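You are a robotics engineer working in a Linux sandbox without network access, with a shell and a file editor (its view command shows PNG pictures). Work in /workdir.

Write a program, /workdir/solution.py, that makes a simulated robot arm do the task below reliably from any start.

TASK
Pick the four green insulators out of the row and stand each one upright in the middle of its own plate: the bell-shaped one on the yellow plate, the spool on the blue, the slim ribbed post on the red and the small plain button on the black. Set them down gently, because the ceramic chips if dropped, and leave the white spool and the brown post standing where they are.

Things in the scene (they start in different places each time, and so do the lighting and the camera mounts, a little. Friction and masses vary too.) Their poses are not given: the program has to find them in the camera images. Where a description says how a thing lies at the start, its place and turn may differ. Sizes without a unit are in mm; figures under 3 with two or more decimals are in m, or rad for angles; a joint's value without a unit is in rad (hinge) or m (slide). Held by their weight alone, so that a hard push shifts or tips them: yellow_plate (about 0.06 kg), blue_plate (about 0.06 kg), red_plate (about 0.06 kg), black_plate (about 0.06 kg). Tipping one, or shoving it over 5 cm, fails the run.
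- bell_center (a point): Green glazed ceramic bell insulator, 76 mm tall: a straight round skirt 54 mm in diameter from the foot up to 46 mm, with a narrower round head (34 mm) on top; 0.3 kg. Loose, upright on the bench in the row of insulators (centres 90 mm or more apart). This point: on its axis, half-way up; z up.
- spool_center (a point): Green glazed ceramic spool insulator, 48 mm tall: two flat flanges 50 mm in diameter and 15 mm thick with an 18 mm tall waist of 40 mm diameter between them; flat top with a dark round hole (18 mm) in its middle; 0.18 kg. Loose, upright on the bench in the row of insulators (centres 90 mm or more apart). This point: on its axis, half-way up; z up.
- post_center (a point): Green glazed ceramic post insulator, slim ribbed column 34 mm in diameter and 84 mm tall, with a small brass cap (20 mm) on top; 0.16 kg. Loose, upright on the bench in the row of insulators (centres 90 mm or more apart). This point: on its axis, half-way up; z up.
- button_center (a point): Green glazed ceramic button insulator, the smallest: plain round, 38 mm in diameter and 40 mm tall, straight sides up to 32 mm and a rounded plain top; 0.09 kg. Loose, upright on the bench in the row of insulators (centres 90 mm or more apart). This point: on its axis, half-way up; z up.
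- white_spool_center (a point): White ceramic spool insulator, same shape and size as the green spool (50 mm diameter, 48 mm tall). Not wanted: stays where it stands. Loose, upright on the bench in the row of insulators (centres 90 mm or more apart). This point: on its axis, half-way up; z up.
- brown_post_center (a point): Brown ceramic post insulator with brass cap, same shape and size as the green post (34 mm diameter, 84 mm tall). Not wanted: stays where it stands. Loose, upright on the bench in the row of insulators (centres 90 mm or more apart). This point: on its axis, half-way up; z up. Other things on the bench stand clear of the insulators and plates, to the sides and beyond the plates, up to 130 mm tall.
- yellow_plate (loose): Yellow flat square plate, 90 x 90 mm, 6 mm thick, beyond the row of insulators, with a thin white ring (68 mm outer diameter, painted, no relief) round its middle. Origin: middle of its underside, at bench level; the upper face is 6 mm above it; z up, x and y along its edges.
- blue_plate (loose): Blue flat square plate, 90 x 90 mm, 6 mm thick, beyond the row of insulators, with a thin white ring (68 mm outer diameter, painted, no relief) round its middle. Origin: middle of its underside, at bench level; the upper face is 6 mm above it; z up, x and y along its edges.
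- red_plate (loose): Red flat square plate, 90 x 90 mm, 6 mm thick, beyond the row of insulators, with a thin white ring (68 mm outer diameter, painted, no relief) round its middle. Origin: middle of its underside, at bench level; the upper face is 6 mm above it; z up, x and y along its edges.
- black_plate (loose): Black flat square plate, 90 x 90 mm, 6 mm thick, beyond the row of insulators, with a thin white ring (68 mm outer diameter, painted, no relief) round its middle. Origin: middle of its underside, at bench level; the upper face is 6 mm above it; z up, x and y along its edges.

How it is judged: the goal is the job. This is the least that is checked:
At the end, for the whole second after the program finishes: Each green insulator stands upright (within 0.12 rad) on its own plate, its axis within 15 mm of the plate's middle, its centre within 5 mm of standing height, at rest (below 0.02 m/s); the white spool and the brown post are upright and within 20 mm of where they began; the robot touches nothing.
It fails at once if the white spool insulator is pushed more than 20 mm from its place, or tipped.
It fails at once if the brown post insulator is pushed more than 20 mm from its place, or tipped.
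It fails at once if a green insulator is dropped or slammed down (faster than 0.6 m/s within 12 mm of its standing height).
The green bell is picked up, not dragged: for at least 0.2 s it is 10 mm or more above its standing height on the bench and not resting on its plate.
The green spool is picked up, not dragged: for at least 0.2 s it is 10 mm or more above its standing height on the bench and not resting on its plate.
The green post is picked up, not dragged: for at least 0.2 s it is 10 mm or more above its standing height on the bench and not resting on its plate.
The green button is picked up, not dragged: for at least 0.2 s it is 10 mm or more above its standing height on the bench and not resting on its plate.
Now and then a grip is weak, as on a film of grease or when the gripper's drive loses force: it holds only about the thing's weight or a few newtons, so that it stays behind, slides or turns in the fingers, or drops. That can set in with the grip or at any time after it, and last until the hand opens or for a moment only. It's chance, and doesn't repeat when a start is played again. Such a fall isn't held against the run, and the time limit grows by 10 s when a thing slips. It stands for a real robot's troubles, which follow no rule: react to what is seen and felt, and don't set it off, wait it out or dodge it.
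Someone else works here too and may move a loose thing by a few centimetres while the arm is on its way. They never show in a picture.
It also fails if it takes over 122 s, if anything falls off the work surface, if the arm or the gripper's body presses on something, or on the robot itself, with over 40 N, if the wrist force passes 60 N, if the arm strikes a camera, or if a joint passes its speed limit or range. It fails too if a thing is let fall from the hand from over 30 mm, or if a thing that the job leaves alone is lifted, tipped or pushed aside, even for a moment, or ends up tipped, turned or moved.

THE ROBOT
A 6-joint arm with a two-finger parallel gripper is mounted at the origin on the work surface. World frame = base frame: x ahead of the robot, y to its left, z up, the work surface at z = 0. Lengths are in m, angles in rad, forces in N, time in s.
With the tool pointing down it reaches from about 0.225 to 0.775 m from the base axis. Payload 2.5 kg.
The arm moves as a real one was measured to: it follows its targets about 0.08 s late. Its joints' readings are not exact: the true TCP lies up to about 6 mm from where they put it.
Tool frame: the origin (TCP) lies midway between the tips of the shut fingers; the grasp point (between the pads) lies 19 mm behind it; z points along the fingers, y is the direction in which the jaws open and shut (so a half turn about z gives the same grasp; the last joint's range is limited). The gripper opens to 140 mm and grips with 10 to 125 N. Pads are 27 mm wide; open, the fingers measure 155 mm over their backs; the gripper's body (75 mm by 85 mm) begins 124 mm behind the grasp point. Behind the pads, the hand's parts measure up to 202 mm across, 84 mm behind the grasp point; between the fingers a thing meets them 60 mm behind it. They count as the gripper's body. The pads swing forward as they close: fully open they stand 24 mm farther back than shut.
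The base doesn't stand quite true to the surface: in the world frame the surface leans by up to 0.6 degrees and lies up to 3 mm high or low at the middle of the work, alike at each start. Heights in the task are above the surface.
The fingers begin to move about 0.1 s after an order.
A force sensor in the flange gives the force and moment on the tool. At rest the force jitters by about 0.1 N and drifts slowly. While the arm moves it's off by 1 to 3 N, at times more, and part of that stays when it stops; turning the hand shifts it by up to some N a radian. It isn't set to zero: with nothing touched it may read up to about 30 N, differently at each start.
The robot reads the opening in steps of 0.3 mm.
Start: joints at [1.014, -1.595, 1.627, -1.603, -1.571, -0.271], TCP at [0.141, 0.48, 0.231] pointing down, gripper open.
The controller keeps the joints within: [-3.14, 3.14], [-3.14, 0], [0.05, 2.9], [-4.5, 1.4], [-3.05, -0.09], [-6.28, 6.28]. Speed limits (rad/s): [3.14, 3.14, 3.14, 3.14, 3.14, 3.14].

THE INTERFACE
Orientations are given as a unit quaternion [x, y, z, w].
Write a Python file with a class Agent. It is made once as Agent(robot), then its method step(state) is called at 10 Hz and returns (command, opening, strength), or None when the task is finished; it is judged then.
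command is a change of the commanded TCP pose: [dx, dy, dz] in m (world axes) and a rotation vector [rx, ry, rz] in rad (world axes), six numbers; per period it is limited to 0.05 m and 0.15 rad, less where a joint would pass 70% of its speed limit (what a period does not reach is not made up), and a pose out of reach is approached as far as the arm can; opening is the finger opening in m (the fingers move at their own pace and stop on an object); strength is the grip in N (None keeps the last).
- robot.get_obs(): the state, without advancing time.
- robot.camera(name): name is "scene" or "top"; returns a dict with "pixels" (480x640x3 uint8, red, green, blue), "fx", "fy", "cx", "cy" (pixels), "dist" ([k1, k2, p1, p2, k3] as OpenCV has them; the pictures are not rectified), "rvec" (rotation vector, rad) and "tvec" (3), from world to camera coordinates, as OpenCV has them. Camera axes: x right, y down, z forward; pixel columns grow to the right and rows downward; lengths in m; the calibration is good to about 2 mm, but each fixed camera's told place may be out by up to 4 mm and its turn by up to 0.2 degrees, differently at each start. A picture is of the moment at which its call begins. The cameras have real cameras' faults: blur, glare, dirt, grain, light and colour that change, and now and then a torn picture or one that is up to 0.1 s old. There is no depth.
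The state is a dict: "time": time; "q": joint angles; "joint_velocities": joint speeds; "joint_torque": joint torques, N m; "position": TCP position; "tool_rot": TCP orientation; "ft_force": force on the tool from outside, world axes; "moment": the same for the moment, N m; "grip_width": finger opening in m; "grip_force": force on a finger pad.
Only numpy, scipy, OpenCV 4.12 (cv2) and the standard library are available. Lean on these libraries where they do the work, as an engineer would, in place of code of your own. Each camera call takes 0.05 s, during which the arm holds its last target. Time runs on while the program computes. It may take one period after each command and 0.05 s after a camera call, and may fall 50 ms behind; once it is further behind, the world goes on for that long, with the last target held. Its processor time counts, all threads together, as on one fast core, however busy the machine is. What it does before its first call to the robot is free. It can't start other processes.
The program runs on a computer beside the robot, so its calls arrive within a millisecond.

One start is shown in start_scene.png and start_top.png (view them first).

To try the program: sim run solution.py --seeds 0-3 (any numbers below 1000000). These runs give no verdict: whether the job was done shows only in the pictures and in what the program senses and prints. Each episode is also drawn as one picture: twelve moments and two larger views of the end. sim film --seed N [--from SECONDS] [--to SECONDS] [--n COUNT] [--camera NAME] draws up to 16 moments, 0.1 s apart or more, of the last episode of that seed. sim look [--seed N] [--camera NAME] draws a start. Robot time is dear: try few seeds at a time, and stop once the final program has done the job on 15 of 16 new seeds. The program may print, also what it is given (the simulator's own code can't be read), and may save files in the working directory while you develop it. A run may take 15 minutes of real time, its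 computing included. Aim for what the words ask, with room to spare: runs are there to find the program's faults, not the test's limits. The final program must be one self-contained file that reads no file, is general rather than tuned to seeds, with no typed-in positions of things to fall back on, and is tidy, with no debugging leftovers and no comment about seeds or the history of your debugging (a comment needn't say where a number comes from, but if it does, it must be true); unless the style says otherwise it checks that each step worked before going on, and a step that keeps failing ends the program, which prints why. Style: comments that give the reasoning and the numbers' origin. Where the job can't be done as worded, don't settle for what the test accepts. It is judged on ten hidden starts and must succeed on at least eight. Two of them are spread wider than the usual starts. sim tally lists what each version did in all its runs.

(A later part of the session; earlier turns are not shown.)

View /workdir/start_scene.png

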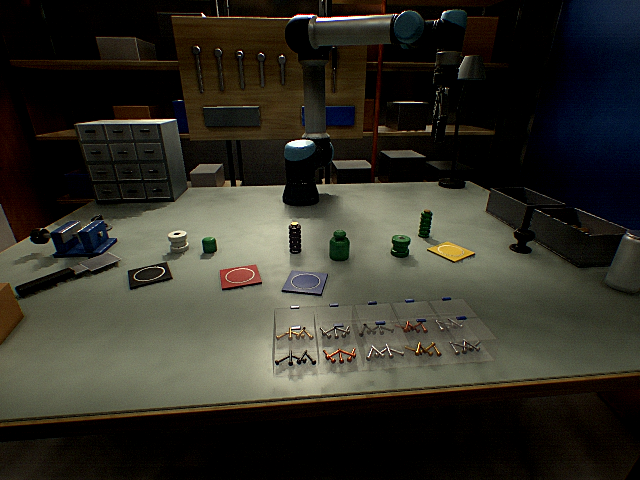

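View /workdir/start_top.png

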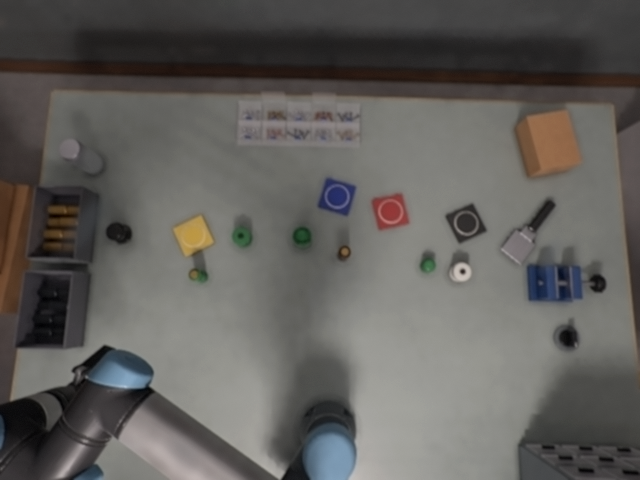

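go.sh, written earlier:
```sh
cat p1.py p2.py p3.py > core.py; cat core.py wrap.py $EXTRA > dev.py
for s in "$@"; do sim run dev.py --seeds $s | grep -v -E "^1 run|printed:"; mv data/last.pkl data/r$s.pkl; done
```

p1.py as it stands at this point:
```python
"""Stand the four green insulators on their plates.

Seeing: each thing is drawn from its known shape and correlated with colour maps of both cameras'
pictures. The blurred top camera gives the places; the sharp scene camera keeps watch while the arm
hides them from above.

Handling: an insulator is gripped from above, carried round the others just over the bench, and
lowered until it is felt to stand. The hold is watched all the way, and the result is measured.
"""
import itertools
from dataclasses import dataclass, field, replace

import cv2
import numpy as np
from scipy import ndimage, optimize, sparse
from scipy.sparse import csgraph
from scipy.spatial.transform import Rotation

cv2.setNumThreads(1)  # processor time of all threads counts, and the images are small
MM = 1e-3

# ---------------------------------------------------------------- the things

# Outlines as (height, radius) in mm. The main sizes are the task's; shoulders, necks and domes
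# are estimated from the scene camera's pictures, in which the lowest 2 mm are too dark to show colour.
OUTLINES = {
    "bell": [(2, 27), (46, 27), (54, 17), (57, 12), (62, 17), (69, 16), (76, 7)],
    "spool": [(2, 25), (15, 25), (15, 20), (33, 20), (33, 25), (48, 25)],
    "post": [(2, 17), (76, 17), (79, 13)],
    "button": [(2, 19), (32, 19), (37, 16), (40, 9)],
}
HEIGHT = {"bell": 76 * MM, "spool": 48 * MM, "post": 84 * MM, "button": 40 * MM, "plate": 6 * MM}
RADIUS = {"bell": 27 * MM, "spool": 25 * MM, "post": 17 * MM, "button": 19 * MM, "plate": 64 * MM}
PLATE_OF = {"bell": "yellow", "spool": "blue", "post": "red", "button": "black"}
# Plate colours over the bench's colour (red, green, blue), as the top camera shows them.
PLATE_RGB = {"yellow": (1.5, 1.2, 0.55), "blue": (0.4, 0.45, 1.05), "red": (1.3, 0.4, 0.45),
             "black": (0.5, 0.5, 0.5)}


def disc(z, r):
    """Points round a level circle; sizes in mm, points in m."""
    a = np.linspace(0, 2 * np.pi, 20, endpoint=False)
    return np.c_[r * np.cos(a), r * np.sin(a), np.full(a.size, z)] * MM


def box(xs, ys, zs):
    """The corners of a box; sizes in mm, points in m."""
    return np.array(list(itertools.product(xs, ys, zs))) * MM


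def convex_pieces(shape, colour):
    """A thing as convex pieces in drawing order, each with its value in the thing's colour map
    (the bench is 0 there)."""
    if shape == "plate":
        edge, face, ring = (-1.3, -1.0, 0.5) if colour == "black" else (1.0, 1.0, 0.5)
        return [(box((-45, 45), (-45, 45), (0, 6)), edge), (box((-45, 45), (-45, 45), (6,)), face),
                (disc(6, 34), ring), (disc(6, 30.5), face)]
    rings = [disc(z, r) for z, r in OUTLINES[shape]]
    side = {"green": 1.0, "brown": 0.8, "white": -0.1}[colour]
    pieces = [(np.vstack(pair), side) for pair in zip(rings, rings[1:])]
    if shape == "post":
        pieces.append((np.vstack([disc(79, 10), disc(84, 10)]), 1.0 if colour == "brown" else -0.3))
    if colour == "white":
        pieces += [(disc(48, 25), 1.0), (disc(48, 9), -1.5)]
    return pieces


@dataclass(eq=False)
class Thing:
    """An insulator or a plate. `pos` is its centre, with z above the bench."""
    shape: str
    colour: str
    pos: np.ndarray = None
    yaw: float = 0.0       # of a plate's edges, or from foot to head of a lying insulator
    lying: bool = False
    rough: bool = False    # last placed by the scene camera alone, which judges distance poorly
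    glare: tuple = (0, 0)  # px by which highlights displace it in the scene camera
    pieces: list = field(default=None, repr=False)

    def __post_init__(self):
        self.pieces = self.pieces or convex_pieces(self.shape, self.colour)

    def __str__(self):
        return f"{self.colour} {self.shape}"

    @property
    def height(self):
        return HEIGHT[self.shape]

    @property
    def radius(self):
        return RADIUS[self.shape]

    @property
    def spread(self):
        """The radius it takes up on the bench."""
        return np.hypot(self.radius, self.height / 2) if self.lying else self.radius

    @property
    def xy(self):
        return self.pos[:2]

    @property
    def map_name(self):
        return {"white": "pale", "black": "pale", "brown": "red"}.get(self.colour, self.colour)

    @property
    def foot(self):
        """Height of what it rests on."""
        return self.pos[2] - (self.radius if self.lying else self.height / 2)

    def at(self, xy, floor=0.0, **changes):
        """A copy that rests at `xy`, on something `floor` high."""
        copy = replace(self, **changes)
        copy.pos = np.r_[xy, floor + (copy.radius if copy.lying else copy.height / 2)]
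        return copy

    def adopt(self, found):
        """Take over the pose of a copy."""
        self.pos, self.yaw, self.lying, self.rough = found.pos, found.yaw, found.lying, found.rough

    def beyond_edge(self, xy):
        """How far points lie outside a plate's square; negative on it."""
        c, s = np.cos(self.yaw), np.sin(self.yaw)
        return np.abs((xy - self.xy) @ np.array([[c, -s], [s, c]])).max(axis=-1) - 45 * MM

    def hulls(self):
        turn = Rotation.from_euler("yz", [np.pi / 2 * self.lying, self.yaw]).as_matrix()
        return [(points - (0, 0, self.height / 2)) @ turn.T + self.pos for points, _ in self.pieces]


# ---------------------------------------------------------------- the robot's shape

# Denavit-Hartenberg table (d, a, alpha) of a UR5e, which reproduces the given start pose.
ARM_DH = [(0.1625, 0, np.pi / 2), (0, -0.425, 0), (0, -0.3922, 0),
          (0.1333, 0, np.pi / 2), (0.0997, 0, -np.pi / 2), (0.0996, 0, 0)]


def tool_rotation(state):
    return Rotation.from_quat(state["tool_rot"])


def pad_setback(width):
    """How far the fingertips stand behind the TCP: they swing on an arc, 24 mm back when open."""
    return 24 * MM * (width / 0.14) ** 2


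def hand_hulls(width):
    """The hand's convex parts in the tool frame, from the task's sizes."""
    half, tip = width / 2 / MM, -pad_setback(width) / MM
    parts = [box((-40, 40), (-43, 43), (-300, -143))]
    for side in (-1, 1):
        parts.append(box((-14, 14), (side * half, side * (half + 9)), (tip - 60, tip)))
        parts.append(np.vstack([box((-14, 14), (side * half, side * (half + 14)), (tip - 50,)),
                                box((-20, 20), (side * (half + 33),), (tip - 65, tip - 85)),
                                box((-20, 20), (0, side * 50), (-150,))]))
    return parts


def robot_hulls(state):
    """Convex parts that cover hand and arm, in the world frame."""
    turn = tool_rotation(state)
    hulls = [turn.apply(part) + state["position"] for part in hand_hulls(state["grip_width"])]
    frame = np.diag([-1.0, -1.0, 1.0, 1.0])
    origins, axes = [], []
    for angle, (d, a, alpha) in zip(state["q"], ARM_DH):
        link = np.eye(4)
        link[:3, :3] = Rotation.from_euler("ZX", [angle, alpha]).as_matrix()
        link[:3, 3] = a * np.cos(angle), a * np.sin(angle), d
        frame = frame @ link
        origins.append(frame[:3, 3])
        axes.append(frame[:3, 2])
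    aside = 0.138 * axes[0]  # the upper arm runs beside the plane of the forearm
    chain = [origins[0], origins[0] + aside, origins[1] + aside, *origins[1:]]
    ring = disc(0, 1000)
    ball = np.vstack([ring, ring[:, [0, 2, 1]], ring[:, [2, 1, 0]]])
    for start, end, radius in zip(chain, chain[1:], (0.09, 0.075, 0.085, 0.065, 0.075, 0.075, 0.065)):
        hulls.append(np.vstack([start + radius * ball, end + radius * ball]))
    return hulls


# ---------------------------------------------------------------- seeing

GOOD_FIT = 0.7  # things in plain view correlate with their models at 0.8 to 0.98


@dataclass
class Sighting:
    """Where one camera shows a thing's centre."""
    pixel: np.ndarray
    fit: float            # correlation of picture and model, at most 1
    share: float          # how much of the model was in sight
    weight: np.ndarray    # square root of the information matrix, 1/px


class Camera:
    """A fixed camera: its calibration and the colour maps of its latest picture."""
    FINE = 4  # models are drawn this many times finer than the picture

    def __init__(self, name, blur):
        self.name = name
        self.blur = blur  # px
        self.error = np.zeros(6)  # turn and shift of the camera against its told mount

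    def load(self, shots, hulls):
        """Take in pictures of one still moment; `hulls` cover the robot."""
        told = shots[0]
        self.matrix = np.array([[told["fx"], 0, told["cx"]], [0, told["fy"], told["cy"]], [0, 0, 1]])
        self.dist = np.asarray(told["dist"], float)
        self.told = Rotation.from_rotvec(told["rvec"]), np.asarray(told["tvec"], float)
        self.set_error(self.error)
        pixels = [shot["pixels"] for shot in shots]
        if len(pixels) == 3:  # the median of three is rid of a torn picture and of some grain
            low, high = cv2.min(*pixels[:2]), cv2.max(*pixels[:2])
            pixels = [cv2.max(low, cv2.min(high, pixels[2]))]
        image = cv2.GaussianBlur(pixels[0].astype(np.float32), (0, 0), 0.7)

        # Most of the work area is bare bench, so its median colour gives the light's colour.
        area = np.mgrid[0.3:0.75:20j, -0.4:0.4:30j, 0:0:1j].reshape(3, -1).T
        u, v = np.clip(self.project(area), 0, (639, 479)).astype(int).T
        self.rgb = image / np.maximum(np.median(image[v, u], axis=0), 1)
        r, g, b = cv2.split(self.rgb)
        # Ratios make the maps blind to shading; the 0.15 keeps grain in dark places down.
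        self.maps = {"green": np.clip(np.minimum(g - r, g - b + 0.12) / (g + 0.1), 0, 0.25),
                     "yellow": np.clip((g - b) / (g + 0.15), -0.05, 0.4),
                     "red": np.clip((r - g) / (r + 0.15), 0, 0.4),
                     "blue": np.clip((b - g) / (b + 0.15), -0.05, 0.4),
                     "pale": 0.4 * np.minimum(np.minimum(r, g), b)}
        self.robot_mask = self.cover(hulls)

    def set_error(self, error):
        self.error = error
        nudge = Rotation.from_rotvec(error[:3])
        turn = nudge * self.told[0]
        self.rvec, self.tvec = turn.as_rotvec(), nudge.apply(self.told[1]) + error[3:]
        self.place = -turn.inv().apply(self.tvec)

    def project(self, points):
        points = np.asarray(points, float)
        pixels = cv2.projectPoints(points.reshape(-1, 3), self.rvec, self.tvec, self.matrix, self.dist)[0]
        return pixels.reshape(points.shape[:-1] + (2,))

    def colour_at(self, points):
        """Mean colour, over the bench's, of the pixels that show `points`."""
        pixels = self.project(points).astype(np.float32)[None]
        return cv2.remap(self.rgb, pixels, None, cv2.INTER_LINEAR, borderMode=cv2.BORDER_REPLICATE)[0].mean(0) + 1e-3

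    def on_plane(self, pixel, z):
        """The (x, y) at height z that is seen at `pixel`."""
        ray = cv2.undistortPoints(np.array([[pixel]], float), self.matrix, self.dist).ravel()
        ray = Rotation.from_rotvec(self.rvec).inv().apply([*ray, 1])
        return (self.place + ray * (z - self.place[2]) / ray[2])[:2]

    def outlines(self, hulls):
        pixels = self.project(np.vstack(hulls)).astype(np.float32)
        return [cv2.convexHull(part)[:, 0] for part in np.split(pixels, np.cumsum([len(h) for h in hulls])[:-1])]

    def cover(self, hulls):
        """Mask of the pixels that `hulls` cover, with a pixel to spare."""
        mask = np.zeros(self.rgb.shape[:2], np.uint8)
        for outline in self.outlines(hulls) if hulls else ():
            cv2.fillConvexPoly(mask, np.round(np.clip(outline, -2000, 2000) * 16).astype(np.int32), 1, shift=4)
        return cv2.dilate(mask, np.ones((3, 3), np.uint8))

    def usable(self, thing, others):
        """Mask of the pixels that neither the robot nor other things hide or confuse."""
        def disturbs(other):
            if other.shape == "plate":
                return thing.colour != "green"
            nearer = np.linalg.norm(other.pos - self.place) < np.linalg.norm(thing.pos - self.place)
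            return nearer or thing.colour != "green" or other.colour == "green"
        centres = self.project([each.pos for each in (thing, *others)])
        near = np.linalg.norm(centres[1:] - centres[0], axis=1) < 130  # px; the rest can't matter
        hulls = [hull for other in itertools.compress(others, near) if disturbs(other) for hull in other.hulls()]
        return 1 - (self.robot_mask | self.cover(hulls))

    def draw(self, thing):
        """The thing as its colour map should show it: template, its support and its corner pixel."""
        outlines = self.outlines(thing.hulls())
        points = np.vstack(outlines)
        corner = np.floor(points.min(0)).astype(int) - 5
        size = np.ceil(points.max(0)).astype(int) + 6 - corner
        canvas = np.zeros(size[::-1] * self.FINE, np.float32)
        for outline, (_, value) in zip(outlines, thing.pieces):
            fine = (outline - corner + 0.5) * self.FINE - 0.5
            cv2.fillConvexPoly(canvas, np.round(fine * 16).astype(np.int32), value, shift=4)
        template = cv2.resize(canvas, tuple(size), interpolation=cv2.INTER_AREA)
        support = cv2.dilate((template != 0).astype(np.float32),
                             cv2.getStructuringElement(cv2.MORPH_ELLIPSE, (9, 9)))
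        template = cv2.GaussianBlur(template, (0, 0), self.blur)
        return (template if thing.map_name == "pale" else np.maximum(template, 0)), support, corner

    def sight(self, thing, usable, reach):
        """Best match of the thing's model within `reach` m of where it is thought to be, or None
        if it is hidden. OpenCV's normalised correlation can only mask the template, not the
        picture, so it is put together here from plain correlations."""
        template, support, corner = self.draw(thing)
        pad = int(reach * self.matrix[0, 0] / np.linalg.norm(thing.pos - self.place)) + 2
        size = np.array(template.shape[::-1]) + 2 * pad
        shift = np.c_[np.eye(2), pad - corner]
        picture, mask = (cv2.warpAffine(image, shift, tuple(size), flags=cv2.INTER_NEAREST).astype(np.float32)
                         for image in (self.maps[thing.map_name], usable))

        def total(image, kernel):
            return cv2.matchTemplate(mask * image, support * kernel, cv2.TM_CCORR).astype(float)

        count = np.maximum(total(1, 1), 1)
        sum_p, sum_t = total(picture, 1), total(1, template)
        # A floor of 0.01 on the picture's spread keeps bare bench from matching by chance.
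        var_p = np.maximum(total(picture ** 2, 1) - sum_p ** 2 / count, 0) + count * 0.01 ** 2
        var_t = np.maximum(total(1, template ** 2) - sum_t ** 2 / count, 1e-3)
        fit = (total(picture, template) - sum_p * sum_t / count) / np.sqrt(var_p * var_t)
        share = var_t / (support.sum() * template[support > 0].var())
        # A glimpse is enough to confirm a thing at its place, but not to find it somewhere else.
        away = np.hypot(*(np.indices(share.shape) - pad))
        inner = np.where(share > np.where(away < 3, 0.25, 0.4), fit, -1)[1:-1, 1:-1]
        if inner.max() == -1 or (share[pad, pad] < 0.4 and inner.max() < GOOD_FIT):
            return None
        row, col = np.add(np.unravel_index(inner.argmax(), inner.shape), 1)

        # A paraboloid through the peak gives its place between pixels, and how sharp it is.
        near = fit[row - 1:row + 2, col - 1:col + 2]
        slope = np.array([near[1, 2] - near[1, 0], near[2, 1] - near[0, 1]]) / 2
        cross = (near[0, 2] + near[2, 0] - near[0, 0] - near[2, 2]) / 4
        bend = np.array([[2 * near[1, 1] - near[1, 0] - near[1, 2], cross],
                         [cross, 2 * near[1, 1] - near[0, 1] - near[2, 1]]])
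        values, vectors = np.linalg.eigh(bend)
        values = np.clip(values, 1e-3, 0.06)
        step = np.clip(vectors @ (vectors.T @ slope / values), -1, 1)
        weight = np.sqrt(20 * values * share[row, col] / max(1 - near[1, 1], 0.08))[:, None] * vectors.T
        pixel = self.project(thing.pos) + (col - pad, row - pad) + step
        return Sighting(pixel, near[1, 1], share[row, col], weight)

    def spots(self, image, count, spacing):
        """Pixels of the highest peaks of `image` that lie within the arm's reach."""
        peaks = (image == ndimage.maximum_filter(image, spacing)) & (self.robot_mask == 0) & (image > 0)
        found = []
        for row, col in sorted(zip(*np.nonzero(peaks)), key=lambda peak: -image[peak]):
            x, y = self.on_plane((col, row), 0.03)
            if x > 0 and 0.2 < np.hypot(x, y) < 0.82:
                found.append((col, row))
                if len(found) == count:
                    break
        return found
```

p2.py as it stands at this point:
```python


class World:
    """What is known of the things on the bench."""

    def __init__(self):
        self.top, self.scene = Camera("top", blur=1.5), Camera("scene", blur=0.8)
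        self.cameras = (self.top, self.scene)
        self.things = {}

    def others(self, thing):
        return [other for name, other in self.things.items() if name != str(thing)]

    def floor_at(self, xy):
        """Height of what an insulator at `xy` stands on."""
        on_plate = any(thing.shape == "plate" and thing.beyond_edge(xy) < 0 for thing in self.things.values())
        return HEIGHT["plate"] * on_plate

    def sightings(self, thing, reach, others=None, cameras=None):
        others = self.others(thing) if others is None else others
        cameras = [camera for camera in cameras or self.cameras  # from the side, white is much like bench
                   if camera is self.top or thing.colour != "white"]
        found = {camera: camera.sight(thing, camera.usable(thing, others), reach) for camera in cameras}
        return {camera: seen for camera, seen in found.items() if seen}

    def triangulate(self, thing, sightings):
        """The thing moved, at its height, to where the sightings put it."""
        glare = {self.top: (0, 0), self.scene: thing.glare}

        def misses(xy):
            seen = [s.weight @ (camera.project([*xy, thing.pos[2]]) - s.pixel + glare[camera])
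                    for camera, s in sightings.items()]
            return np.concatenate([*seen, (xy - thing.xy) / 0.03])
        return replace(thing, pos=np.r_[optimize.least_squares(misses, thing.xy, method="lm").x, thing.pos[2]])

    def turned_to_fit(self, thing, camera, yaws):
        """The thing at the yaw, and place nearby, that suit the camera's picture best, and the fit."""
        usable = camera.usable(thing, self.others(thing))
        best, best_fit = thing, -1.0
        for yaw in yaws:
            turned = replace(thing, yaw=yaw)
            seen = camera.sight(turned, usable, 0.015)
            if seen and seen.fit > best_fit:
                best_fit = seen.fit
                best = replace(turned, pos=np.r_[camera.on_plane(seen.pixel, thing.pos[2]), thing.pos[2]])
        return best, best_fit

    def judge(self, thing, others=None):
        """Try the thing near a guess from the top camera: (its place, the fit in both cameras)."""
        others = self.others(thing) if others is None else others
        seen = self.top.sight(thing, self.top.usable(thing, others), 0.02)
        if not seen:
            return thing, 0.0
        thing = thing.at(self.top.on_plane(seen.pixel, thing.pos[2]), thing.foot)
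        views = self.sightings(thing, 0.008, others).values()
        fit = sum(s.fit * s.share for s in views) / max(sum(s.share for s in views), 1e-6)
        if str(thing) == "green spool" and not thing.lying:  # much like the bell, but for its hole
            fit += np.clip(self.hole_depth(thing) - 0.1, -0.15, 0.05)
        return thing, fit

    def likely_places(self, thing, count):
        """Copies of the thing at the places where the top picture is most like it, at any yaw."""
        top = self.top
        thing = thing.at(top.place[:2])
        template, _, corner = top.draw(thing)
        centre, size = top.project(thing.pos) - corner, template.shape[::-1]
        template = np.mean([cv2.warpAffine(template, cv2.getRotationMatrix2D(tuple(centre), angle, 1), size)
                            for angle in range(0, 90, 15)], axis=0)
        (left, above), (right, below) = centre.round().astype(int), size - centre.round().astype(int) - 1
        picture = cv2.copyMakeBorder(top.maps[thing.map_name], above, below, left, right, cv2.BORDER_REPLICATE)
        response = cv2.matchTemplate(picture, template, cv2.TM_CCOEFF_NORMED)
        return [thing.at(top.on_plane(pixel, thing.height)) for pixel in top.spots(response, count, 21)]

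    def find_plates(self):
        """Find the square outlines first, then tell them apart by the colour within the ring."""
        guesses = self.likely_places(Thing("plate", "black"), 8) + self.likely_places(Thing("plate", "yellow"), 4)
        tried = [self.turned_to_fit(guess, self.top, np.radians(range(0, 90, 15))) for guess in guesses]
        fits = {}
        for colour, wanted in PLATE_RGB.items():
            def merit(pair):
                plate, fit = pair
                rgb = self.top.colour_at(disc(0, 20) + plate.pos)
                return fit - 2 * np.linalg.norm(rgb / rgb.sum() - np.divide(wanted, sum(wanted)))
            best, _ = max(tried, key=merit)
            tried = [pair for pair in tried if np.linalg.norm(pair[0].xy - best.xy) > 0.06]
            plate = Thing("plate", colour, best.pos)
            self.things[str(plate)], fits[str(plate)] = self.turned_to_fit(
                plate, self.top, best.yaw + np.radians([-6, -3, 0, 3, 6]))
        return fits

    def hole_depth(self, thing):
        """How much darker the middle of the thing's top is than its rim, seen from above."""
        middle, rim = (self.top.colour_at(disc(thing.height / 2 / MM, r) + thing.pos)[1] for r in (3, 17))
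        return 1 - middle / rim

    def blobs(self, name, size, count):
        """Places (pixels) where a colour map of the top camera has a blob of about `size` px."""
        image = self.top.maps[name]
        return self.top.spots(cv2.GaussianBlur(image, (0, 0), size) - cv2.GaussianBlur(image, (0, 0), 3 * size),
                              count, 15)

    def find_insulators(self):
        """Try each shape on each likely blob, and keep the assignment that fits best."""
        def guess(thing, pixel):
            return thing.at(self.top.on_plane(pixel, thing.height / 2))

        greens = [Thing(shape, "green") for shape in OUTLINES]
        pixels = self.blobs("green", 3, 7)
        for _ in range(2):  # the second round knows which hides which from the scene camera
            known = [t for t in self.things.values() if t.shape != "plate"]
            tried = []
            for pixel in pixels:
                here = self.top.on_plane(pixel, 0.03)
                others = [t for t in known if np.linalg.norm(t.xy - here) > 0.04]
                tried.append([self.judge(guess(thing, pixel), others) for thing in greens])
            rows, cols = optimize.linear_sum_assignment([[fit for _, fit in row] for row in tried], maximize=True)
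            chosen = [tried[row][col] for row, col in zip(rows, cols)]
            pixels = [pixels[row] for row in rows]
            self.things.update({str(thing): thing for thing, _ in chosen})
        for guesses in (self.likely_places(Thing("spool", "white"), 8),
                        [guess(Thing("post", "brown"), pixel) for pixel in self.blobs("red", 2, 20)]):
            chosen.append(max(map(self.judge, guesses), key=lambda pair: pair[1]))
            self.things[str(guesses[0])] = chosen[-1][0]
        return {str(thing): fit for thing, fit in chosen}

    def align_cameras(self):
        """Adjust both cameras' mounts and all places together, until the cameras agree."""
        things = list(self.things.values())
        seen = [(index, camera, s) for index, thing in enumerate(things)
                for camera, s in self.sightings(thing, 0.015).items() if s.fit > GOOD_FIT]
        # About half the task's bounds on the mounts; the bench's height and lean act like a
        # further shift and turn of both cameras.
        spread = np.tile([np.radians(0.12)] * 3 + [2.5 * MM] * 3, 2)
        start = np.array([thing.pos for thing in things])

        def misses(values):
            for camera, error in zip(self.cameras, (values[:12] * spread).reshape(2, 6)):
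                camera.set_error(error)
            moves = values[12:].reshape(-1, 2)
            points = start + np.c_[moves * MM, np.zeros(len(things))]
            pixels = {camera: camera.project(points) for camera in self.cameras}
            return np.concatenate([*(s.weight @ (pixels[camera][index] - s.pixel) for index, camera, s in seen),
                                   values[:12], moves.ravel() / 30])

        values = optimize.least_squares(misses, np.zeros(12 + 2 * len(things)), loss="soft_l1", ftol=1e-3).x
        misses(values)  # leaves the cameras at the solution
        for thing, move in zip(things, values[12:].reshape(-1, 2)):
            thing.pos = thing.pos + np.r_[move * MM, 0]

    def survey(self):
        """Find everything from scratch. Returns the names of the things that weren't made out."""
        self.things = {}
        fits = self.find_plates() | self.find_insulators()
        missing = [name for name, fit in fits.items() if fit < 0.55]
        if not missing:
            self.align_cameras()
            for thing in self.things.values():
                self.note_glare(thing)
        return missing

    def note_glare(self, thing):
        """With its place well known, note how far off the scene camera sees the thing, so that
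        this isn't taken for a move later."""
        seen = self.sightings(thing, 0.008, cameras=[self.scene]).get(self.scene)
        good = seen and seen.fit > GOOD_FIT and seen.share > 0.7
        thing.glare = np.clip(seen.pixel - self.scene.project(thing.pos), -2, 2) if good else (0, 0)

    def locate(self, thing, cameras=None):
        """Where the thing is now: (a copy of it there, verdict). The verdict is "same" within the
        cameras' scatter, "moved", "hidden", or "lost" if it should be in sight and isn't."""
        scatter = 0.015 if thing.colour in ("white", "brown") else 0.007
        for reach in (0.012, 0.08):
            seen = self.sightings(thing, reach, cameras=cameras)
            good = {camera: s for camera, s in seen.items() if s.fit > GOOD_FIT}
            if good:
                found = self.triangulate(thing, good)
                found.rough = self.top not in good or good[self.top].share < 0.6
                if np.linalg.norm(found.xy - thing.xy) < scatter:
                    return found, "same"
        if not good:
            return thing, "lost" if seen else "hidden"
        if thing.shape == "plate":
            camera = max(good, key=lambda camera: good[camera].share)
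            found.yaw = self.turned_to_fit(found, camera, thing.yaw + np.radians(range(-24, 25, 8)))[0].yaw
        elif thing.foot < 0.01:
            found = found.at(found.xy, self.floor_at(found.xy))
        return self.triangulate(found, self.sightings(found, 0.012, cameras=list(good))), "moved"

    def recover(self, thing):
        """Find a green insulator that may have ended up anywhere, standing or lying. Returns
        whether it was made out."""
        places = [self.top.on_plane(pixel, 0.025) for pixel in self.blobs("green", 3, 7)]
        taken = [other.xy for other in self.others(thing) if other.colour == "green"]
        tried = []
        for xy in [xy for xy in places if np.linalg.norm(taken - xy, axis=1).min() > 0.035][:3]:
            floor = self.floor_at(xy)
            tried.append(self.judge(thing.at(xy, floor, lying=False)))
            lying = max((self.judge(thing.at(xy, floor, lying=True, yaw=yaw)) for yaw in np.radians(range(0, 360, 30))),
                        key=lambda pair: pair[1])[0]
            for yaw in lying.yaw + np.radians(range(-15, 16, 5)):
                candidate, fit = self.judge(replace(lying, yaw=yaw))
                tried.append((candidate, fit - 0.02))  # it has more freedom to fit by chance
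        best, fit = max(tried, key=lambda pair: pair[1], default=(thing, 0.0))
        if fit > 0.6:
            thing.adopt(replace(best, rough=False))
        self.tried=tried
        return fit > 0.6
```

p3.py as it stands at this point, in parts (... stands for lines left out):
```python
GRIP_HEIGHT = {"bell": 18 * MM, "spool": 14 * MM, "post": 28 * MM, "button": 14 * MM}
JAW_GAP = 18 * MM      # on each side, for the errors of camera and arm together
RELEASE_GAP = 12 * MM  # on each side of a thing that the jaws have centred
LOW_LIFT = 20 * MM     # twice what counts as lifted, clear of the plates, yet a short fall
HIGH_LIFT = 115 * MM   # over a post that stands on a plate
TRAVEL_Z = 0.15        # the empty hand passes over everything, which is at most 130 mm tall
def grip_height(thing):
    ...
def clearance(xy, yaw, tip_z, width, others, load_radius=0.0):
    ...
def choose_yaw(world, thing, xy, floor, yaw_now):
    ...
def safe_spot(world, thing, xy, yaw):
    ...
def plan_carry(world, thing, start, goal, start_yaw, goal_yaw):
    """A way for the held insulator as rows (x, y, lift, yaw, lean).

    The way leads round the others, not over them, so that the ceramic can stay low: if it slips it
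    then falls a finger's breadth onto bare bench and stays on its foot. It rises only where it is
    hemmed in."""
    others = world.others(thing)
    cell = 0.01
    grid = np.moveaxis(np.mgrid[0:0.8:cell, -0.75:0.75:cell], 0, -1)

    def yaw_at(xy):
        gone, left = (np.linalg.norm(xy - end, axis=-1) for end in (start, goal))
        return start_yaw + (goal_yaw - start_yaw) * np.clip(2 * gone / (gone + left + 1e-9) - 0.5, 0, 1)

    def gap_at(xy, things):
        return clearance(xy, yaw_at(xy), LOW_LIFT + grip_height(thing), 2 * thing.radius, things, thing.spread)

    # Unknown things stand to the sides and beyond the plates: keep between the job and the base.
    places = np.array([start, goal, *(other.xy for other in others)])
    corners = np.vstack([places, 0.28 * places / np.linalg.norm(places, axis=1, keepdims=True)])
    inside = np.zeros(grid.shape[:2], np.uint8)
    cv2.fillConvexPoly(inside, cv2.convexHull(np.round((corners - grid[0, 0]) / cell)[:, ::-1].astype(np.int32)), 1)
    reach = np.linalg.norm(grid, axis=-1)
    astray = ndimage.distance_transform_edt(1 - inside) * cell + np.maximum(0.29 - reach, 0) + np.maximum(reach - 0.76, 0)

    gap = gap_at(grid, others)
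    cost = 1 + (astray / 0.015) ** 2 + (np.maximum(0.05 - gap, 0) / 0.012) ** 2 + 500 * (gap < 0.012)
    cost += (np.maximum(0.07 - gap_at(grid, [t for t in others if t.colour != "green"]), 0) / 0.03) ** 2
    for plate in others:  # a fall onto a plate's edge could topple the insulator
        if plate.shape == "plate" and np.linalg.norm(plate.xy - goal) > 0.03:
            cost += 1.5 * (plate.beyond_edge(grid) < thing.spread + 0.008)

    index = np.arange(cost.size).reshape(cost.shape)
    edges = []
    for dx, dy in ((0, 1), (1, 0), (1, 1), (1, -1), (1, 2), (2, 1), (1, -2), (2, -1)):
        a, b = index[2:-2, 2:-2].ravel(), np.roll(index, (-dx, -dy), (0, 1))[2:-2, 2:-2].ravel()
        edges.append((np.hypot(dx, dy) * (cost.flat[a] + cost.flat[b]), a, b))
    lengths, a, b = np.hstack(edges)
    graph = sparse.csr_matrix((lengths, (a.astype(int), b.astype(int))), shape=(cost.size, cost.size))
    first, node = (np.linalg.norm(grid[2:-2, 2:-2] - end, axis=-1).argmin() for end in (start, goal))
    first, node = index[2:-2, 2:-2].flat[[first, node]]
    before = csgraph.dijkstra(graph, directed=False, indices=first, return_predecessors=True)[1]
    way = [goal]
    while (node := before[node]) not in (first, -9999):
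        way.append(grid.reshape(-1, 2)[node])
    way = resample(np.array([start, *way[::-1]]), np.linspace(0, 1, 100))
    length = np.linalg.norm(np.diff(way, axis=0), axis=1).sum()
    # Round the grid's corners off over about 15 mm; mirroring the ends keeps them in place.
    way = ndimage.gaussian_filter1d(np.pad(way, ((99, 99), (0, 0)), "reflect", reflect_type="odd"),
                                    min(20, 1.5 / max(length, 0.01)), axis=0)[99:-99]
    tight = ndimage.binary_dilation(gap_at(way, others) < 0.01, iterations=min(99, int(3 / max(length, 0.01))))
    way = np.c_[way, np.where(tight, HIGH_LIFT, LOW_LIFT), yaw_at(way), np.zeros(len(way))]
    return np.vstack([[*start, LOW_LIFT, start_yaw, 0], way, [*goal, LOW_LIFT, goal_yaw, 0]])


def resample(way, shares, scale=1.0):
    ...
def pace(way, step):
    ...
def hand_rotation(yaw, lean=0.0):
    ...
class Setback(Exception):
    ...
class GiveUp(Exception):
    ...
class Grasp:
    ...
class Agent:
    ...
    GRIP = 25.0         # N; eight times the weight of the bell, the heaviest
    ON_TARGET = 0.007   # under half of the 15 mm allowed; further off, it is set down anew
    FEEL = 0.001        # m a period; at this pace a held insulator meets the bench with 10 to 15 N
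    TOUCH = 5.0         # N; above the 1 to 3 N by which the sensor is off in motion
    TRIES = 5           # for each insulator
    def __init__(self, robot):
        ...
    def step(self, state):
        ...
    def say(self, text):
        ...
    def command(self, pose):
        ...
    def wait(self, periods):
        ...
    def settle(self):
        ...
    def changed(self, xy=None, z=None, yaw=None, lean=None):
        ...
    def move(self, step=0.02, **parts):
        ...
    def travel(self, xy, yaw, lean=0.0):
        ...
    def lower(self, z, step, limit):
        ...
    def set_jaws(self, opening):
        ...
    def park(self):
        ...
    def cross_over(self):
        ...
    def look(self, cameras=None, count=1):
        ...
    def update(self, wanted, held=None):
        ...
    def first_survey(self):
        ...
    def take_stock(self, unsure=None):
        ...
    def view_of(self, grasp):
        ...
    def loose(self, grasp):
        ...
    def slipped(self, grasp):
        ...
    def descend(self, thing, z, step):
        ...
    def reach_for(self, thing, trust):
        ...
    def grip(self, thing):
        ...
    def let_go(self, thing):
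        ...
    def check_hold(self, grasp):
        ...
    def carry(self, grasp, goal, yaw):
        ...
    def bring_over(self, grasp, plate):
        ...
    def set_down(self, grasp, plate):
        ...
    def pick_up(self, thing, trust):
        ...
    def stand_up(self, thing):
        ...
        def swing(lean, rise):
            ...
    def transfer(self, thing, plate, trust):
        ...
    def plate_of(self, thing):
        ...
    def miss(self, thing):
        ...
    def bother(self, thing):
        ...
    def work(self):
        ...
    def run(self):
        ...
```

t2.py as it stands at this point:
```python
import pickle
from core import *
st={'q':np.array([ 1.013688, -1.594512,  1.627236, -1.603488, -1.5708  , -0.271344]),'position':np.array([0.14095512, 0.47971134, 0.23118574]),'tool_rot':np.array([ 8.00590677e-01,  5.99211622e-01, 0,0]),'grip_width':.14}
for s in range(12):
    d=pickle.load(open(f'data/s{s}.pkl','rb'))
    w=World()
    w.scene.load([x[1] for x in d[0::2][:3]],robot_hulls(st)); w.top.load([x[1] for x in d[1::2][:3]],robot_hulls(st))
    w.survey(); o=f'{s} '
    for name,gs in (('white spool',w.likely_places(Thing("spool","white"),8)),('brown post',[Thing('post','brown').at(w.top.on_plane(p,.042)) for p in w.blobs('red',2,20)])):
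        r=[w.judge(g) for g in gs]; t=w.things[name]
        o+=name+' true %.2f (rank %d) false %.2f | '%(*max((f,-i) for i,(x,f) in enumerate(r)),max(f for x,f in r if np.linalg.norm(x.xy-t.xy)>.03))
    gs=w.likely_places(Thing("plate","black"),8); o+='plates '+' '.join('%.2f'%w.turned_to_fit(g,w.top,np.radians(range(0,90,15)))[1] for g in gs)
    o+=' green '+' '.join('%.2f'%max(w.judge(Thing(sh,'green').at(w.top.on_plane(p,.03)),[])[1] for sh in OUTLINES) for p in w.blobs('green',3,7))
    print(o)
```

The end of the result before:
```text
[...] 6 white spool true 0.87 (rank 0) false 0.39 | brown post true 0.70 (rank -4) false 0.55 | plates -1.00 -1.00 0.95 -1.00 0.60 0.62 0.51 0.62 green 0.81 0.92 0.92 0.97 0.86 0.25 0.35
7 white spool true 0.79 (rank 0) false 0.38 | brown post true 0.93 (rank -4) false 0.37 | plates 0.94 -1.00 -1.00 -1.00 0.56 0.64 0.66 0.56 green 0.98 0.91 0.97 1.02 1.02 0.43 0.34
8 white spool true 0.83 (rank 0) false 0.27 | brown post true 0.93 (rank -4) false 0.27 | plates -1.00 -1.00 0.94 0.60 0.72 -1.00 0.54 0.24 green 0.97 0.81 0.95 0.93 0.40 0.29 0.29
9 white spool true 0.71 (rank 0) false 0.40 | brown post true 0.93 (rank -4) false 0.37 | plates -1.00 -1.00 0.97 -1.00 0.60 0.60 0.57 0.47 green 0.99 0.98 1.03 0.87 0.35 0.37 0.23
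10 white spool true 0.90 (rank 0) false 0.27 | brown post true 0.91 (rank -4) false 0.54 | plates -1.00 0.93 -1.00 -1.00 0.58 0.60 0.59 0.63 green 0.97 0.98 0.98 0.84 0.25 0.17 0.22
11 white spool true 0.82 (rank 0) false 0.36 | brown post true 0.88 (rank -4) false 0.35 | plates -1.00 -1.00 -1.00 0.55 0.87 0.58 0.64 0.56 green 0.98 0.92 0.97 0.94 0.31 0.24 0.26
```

```bash
cd /workdir; python3 - <<'E'
def sub(s,a,b):
    assert s.count(a)==1,(s.count(a),a); return s.replace(a,b)
a=open('p1.py').read()
a=sub(a,'''            if x > 0 and 0.2 < np.hypot(x, y) < 0.82:''','''            apart = all(np.hypot(col - u, row - v) > spacing for u, v in found)
            if apart and x > 0 and 0.2 < np.hypot(x, y) < 0.82:''')
a=sub(a,'"""Pixels of the highest peaks of `image` that lie within the arm\'s reach."""','"""Pixels of the highest peaks of `image`, `spacing` px apart and within the arm\'s reach."""')
a=sub(a,"correlate with their models at 0.8 to 0.98","mostly correlate with their models at 0.8 to 0.98")
a=sub(a,"        values, vectors = np.linalg.eigh(bend)\n","        values, vectors = np.linalg.eigh(bend)  # a clear, sharp, fully seen peak is worth about 0.25 px\n")
open('p1.py','w').write(a)
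b=open('p2.py').read()
i=b.index("        guesses = self.likely_places(Thing(\"plate\""); j=b.index("    def hole_depth")
b=b[:i]+'''        guesses = self.likely_places(Thing("plate", "black"), 10) + self.likely_places(Thing("plate", "yellow"), 4)
        tried = [self.judge(self.turned_to_fit(guess, self.top, np.radians(range(0, 90, 15)))[0]) for guess in guesses]
        fits = {}
        for colour, wanted in PLATE_RGB.items():
            def merit(pair):
                plate, fit = pair
                rgb = self.top.colour_at(disc(0, 20) + plate.pos)
                return fit - 3 * np.linalg.norm(rgb / rgb.sum() - np.divide(wanted, sum(wanted)))
            best, _ = max(tried, key=merit)
            tried = [pair for pair in tried if np.linalg.norm(pair[0].xy - best.xy) > 0.06]
            plate, _ = self.turned_to_fit(Thing("plate", colour, best.pos), self.top,
                                          best.yaw + np.radians([-6, -3, 0, 3, 6]))
            self.things[str(plate)], fits[str(plate)] = self.judge(plate)
        self.ptried=tried
        return fits

'''+b[j:]
b=sub(b,"        return {str(thing): fit for thing, fit in chosen}","        return dict.fromkeys(map(str, greens), 0.0) | {str(thing): fit for thing, fit in chosen}")
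b=sub(b,"if fit < 0.55]","if fit < 0.55]  # look-alikes mostly stay under 0.5\n        self.fits=fits")
open('p2.py','w').write(b)
c=open('p3.py').read()
c=sub(c,'''    astray = ndimage.distance_transform_edt(1 - inside) * cell + np.maximum(0.29 - reach, 0) + np.maximum(reach - 0.76, 0)''','''    astray = ndimage.distance_transform_edt(1 - inside) * cell + np.abs(reach - np.clip(reach, 0.29, 0.76))''')
c=sub(c,'''    gap = gap_at(grid, others)
    cost =''','''    # A detour is worth a 50 mm berth, and 70 mm from the two insulators that must stay untouched.
    gap = gap_at(grid, others)
    cost =''')
c=sub(c,'''    index = np.arange(cost.size)''','''    # The cheapest way through the grid, with sixteen directions from each cell.
    index = np.arange(cost.size)''')
open('p3.py','w').write(c)
t=open('t2.py').read()
t=t[:t.index("    w.survey()")]+"    print(s,w.survey(),[(k[:9],round(float(v),2)) for k,v in w.fits.items()],'false plate %.2f'%max(f for _,f in w.ptried))\n"
open('t2.py','w').write(t)
E
cat p1.py p2.py p3.py > core.py; python3 t2.py
cat > inj_high.py <<'E'

_pc=plan_carry
_n=[0]
def plan_carry(world,thing,start,goal,a,b):
    w=_pc(world,thing,start,goal,a,b); _n[0]+=1
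    if _n[0]==1: w[30:70,2]=HIGH_LIFT
    return w
E
EXTRA="inj_high.py" bash go.sh 10;  EXTRA=inj_tip.py bash go.sh 12
```

```text
0 [] [('yellow pl', 0.97), ('blue plat', 0.97), ('red plate', 0.98), ('black pla', 0.93), ('green bel', 0.95), ('green spo', 1.02), ('green pos', 0.85), ('green but', 0.98), ('white spo', 0.87), ('brown pos', 0.79)] false plate 0.57
1 [] [('yellow pl', 0.97), ('blue plat', 0.98), ('red plate', 0.98), ('black pla', 0.93), ('green bel', 0.96), ('green spo', 1.02), ('green pos', 0.85), ('green but', 0.98), ('white spo', 0.87), ('brown pos', 0.64)] false plate 0.50
2 [] [('yellow pl', 0.96), ('blue plat', 0.98), ('red plate', 0.97), ('black pla', 0.95), ('green bel', 0.96), ('green spo', 1.01), ('green pos', 0.9), ('green but', 0.97), ('white spo', 0.73), ('brown pos', 0.92)] false plate 0.55
3 [] [('yellow pl', 0.97), ('blue plat', 0.96), ('red plate', 0.97), ('black pla', 0.95), ('green bel', 0.97), ('green spo', 1.02), ('green pos', 0.89), ('green but', 0.97), ('white spo', 0.82), ('brown pos', 0.89)] false plate 0.54
4 [] [('yellow pl', 0.74), ('blue plat', 0.95), ('red plate', 0.98), ('black pla', 0.95), ('green bel', 0.93), ('green spo', 0.98), ('green pos', 0.87), ('green but', 0.98), ('white spo', 0.82), ('brown pos', 0.9)] false plate 0.47
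5 [] [('yellow pl', 0.97), ('blue plat', 0.97), ('red plate', 0.98), ('black pla', 0.95), ('green bel', 0.97), ('green spo', 1.02), ('green pos', 0.92), ('green but', 0.97), ('white spo', 0.81), ('brown pos', 0.85)] false plate 0.54
6 [] [('yellow pl', 0.9), ('blue plat', 0.97), ('red plate', 0.96), ('black pla', 0.95), ('green bel', 0.96), ('green spo', 0.98), ('green pos', 0.86), ('green but', 0.97), ('white spo', 0.87), ('brown pos', 0.7)] false plate 0.48
7 [] [('yellow pl', 0.97), ('blue plat', 0.99), ('red plate', 0.98), ('black pla', 0.96), ('green bel', 0.97), ('green spo', 1.02), ('green pos', 0.91), ('green but', 0.98), ('white spo', 0.78), ('brown pos', 0.93)] false plate 0.58
8 [] [('yellow pl', 0.97), ('blue plat', 0.98), ('red plate', 0.78), ('black pla', 0.94), ('green bel', 0.93), ('green spo', 0.95), ('green pos', 0.81), ('green but', 0.96), ('white spo', 0.83), ('brown pos', 0.93)] false plate 0.53
9 [] [('yellow pl', 0.96), ('blue plat', 0.98), ('red plate', 0.97), ('black pla', 0.96), ('green bel', 0.98), ('green spo', 1.03), ('green pos', 0.87), ('green but', 0.98), ('white spo', 0.71), ('brown pos', 0.93)] false plate 0.52
10 [] [('yellow pl', 0.98), ('blue plat', 0.97), ('red plate', 0.96), ('black pla', 0.96), ('green bel', 0.97), ('green spo', 0.99), ('green pos', 0.84), ('green but', 0.97), ('white spo', 0.9), ('brown pos', 0.91)] false plate 0.54
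11 [] [('yellow pl', 0.97), ('blue plat', 0.96), ('red plate', 0.97), ('black pla', 0.81), ('green bel', 0.92), ('green spo', 0.98), ('green pos', 0.94), ('green but', 0.98), ('white spo', 0.82), ('brown pos', 0.88)] false plate 0.52
seed 10: ran (58.07 s, 1.27 s of it while the program computed)
  peaks (forces smoothed over 0.04 s; joint_speed as a share of its limit): {'wrist_N': 8.31, 'joint_speed': 0.33}
       #15.8 low True 8.2
     17.3 s  the green spool is on the blue plate
       #27.0 low True 8.6
     28.5 s  the green bell is on the yellow plate
       #40.4 low True 7.2
     41.8 s  the green post is on the red plate
       #52.4 low True 7.9
     53.9 s  the green button is on the black plate
     56.4 s  done; off the plates' middles: button 1.6 mm, spool 0.7 mm, bell 1.4 mm, post 2.9 mm
seed 10 drawn, picture: /workdir/pics/film_24_10.png
seed 12: ran (108.12 s, 2.07 s of it while the program computed)
  peaks (forces smoothed over 0.04 s; joint_speed as a share of its limit): {'wrist_N': 29.66, 'joint_speed': 0.45}
       #11.8 low True 44.7
       #15.3 tipped [0.38359566 0.01900897 0.017     ] True 0.9599 0.9435
       #23.0 low True 15.7
       #31.6 low True 15.5
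       #39.1 low True 7.3
     43.1 s  the green post stands again
       #55.8 low True 7.1
       #57.7 low True 7.1
     58.9 s  the green post is on the red plate
       #69.7 low True 8.9
     71.1 s  the green spool is on the blue plate
       #85.5 low True 7.2
     87.0 s  the green bell is on the yellow plate
       #102.8 low True 9.7
    104.2 s  the green button is on the black plate
    106.4 s  done; off the plates' middles: button 3.4 mm, spool 2.8 mm, bell 0.3 mm, post 2.3 mm
seed 12 drawn, picture: /workdir/pics/film_25_12.png
```

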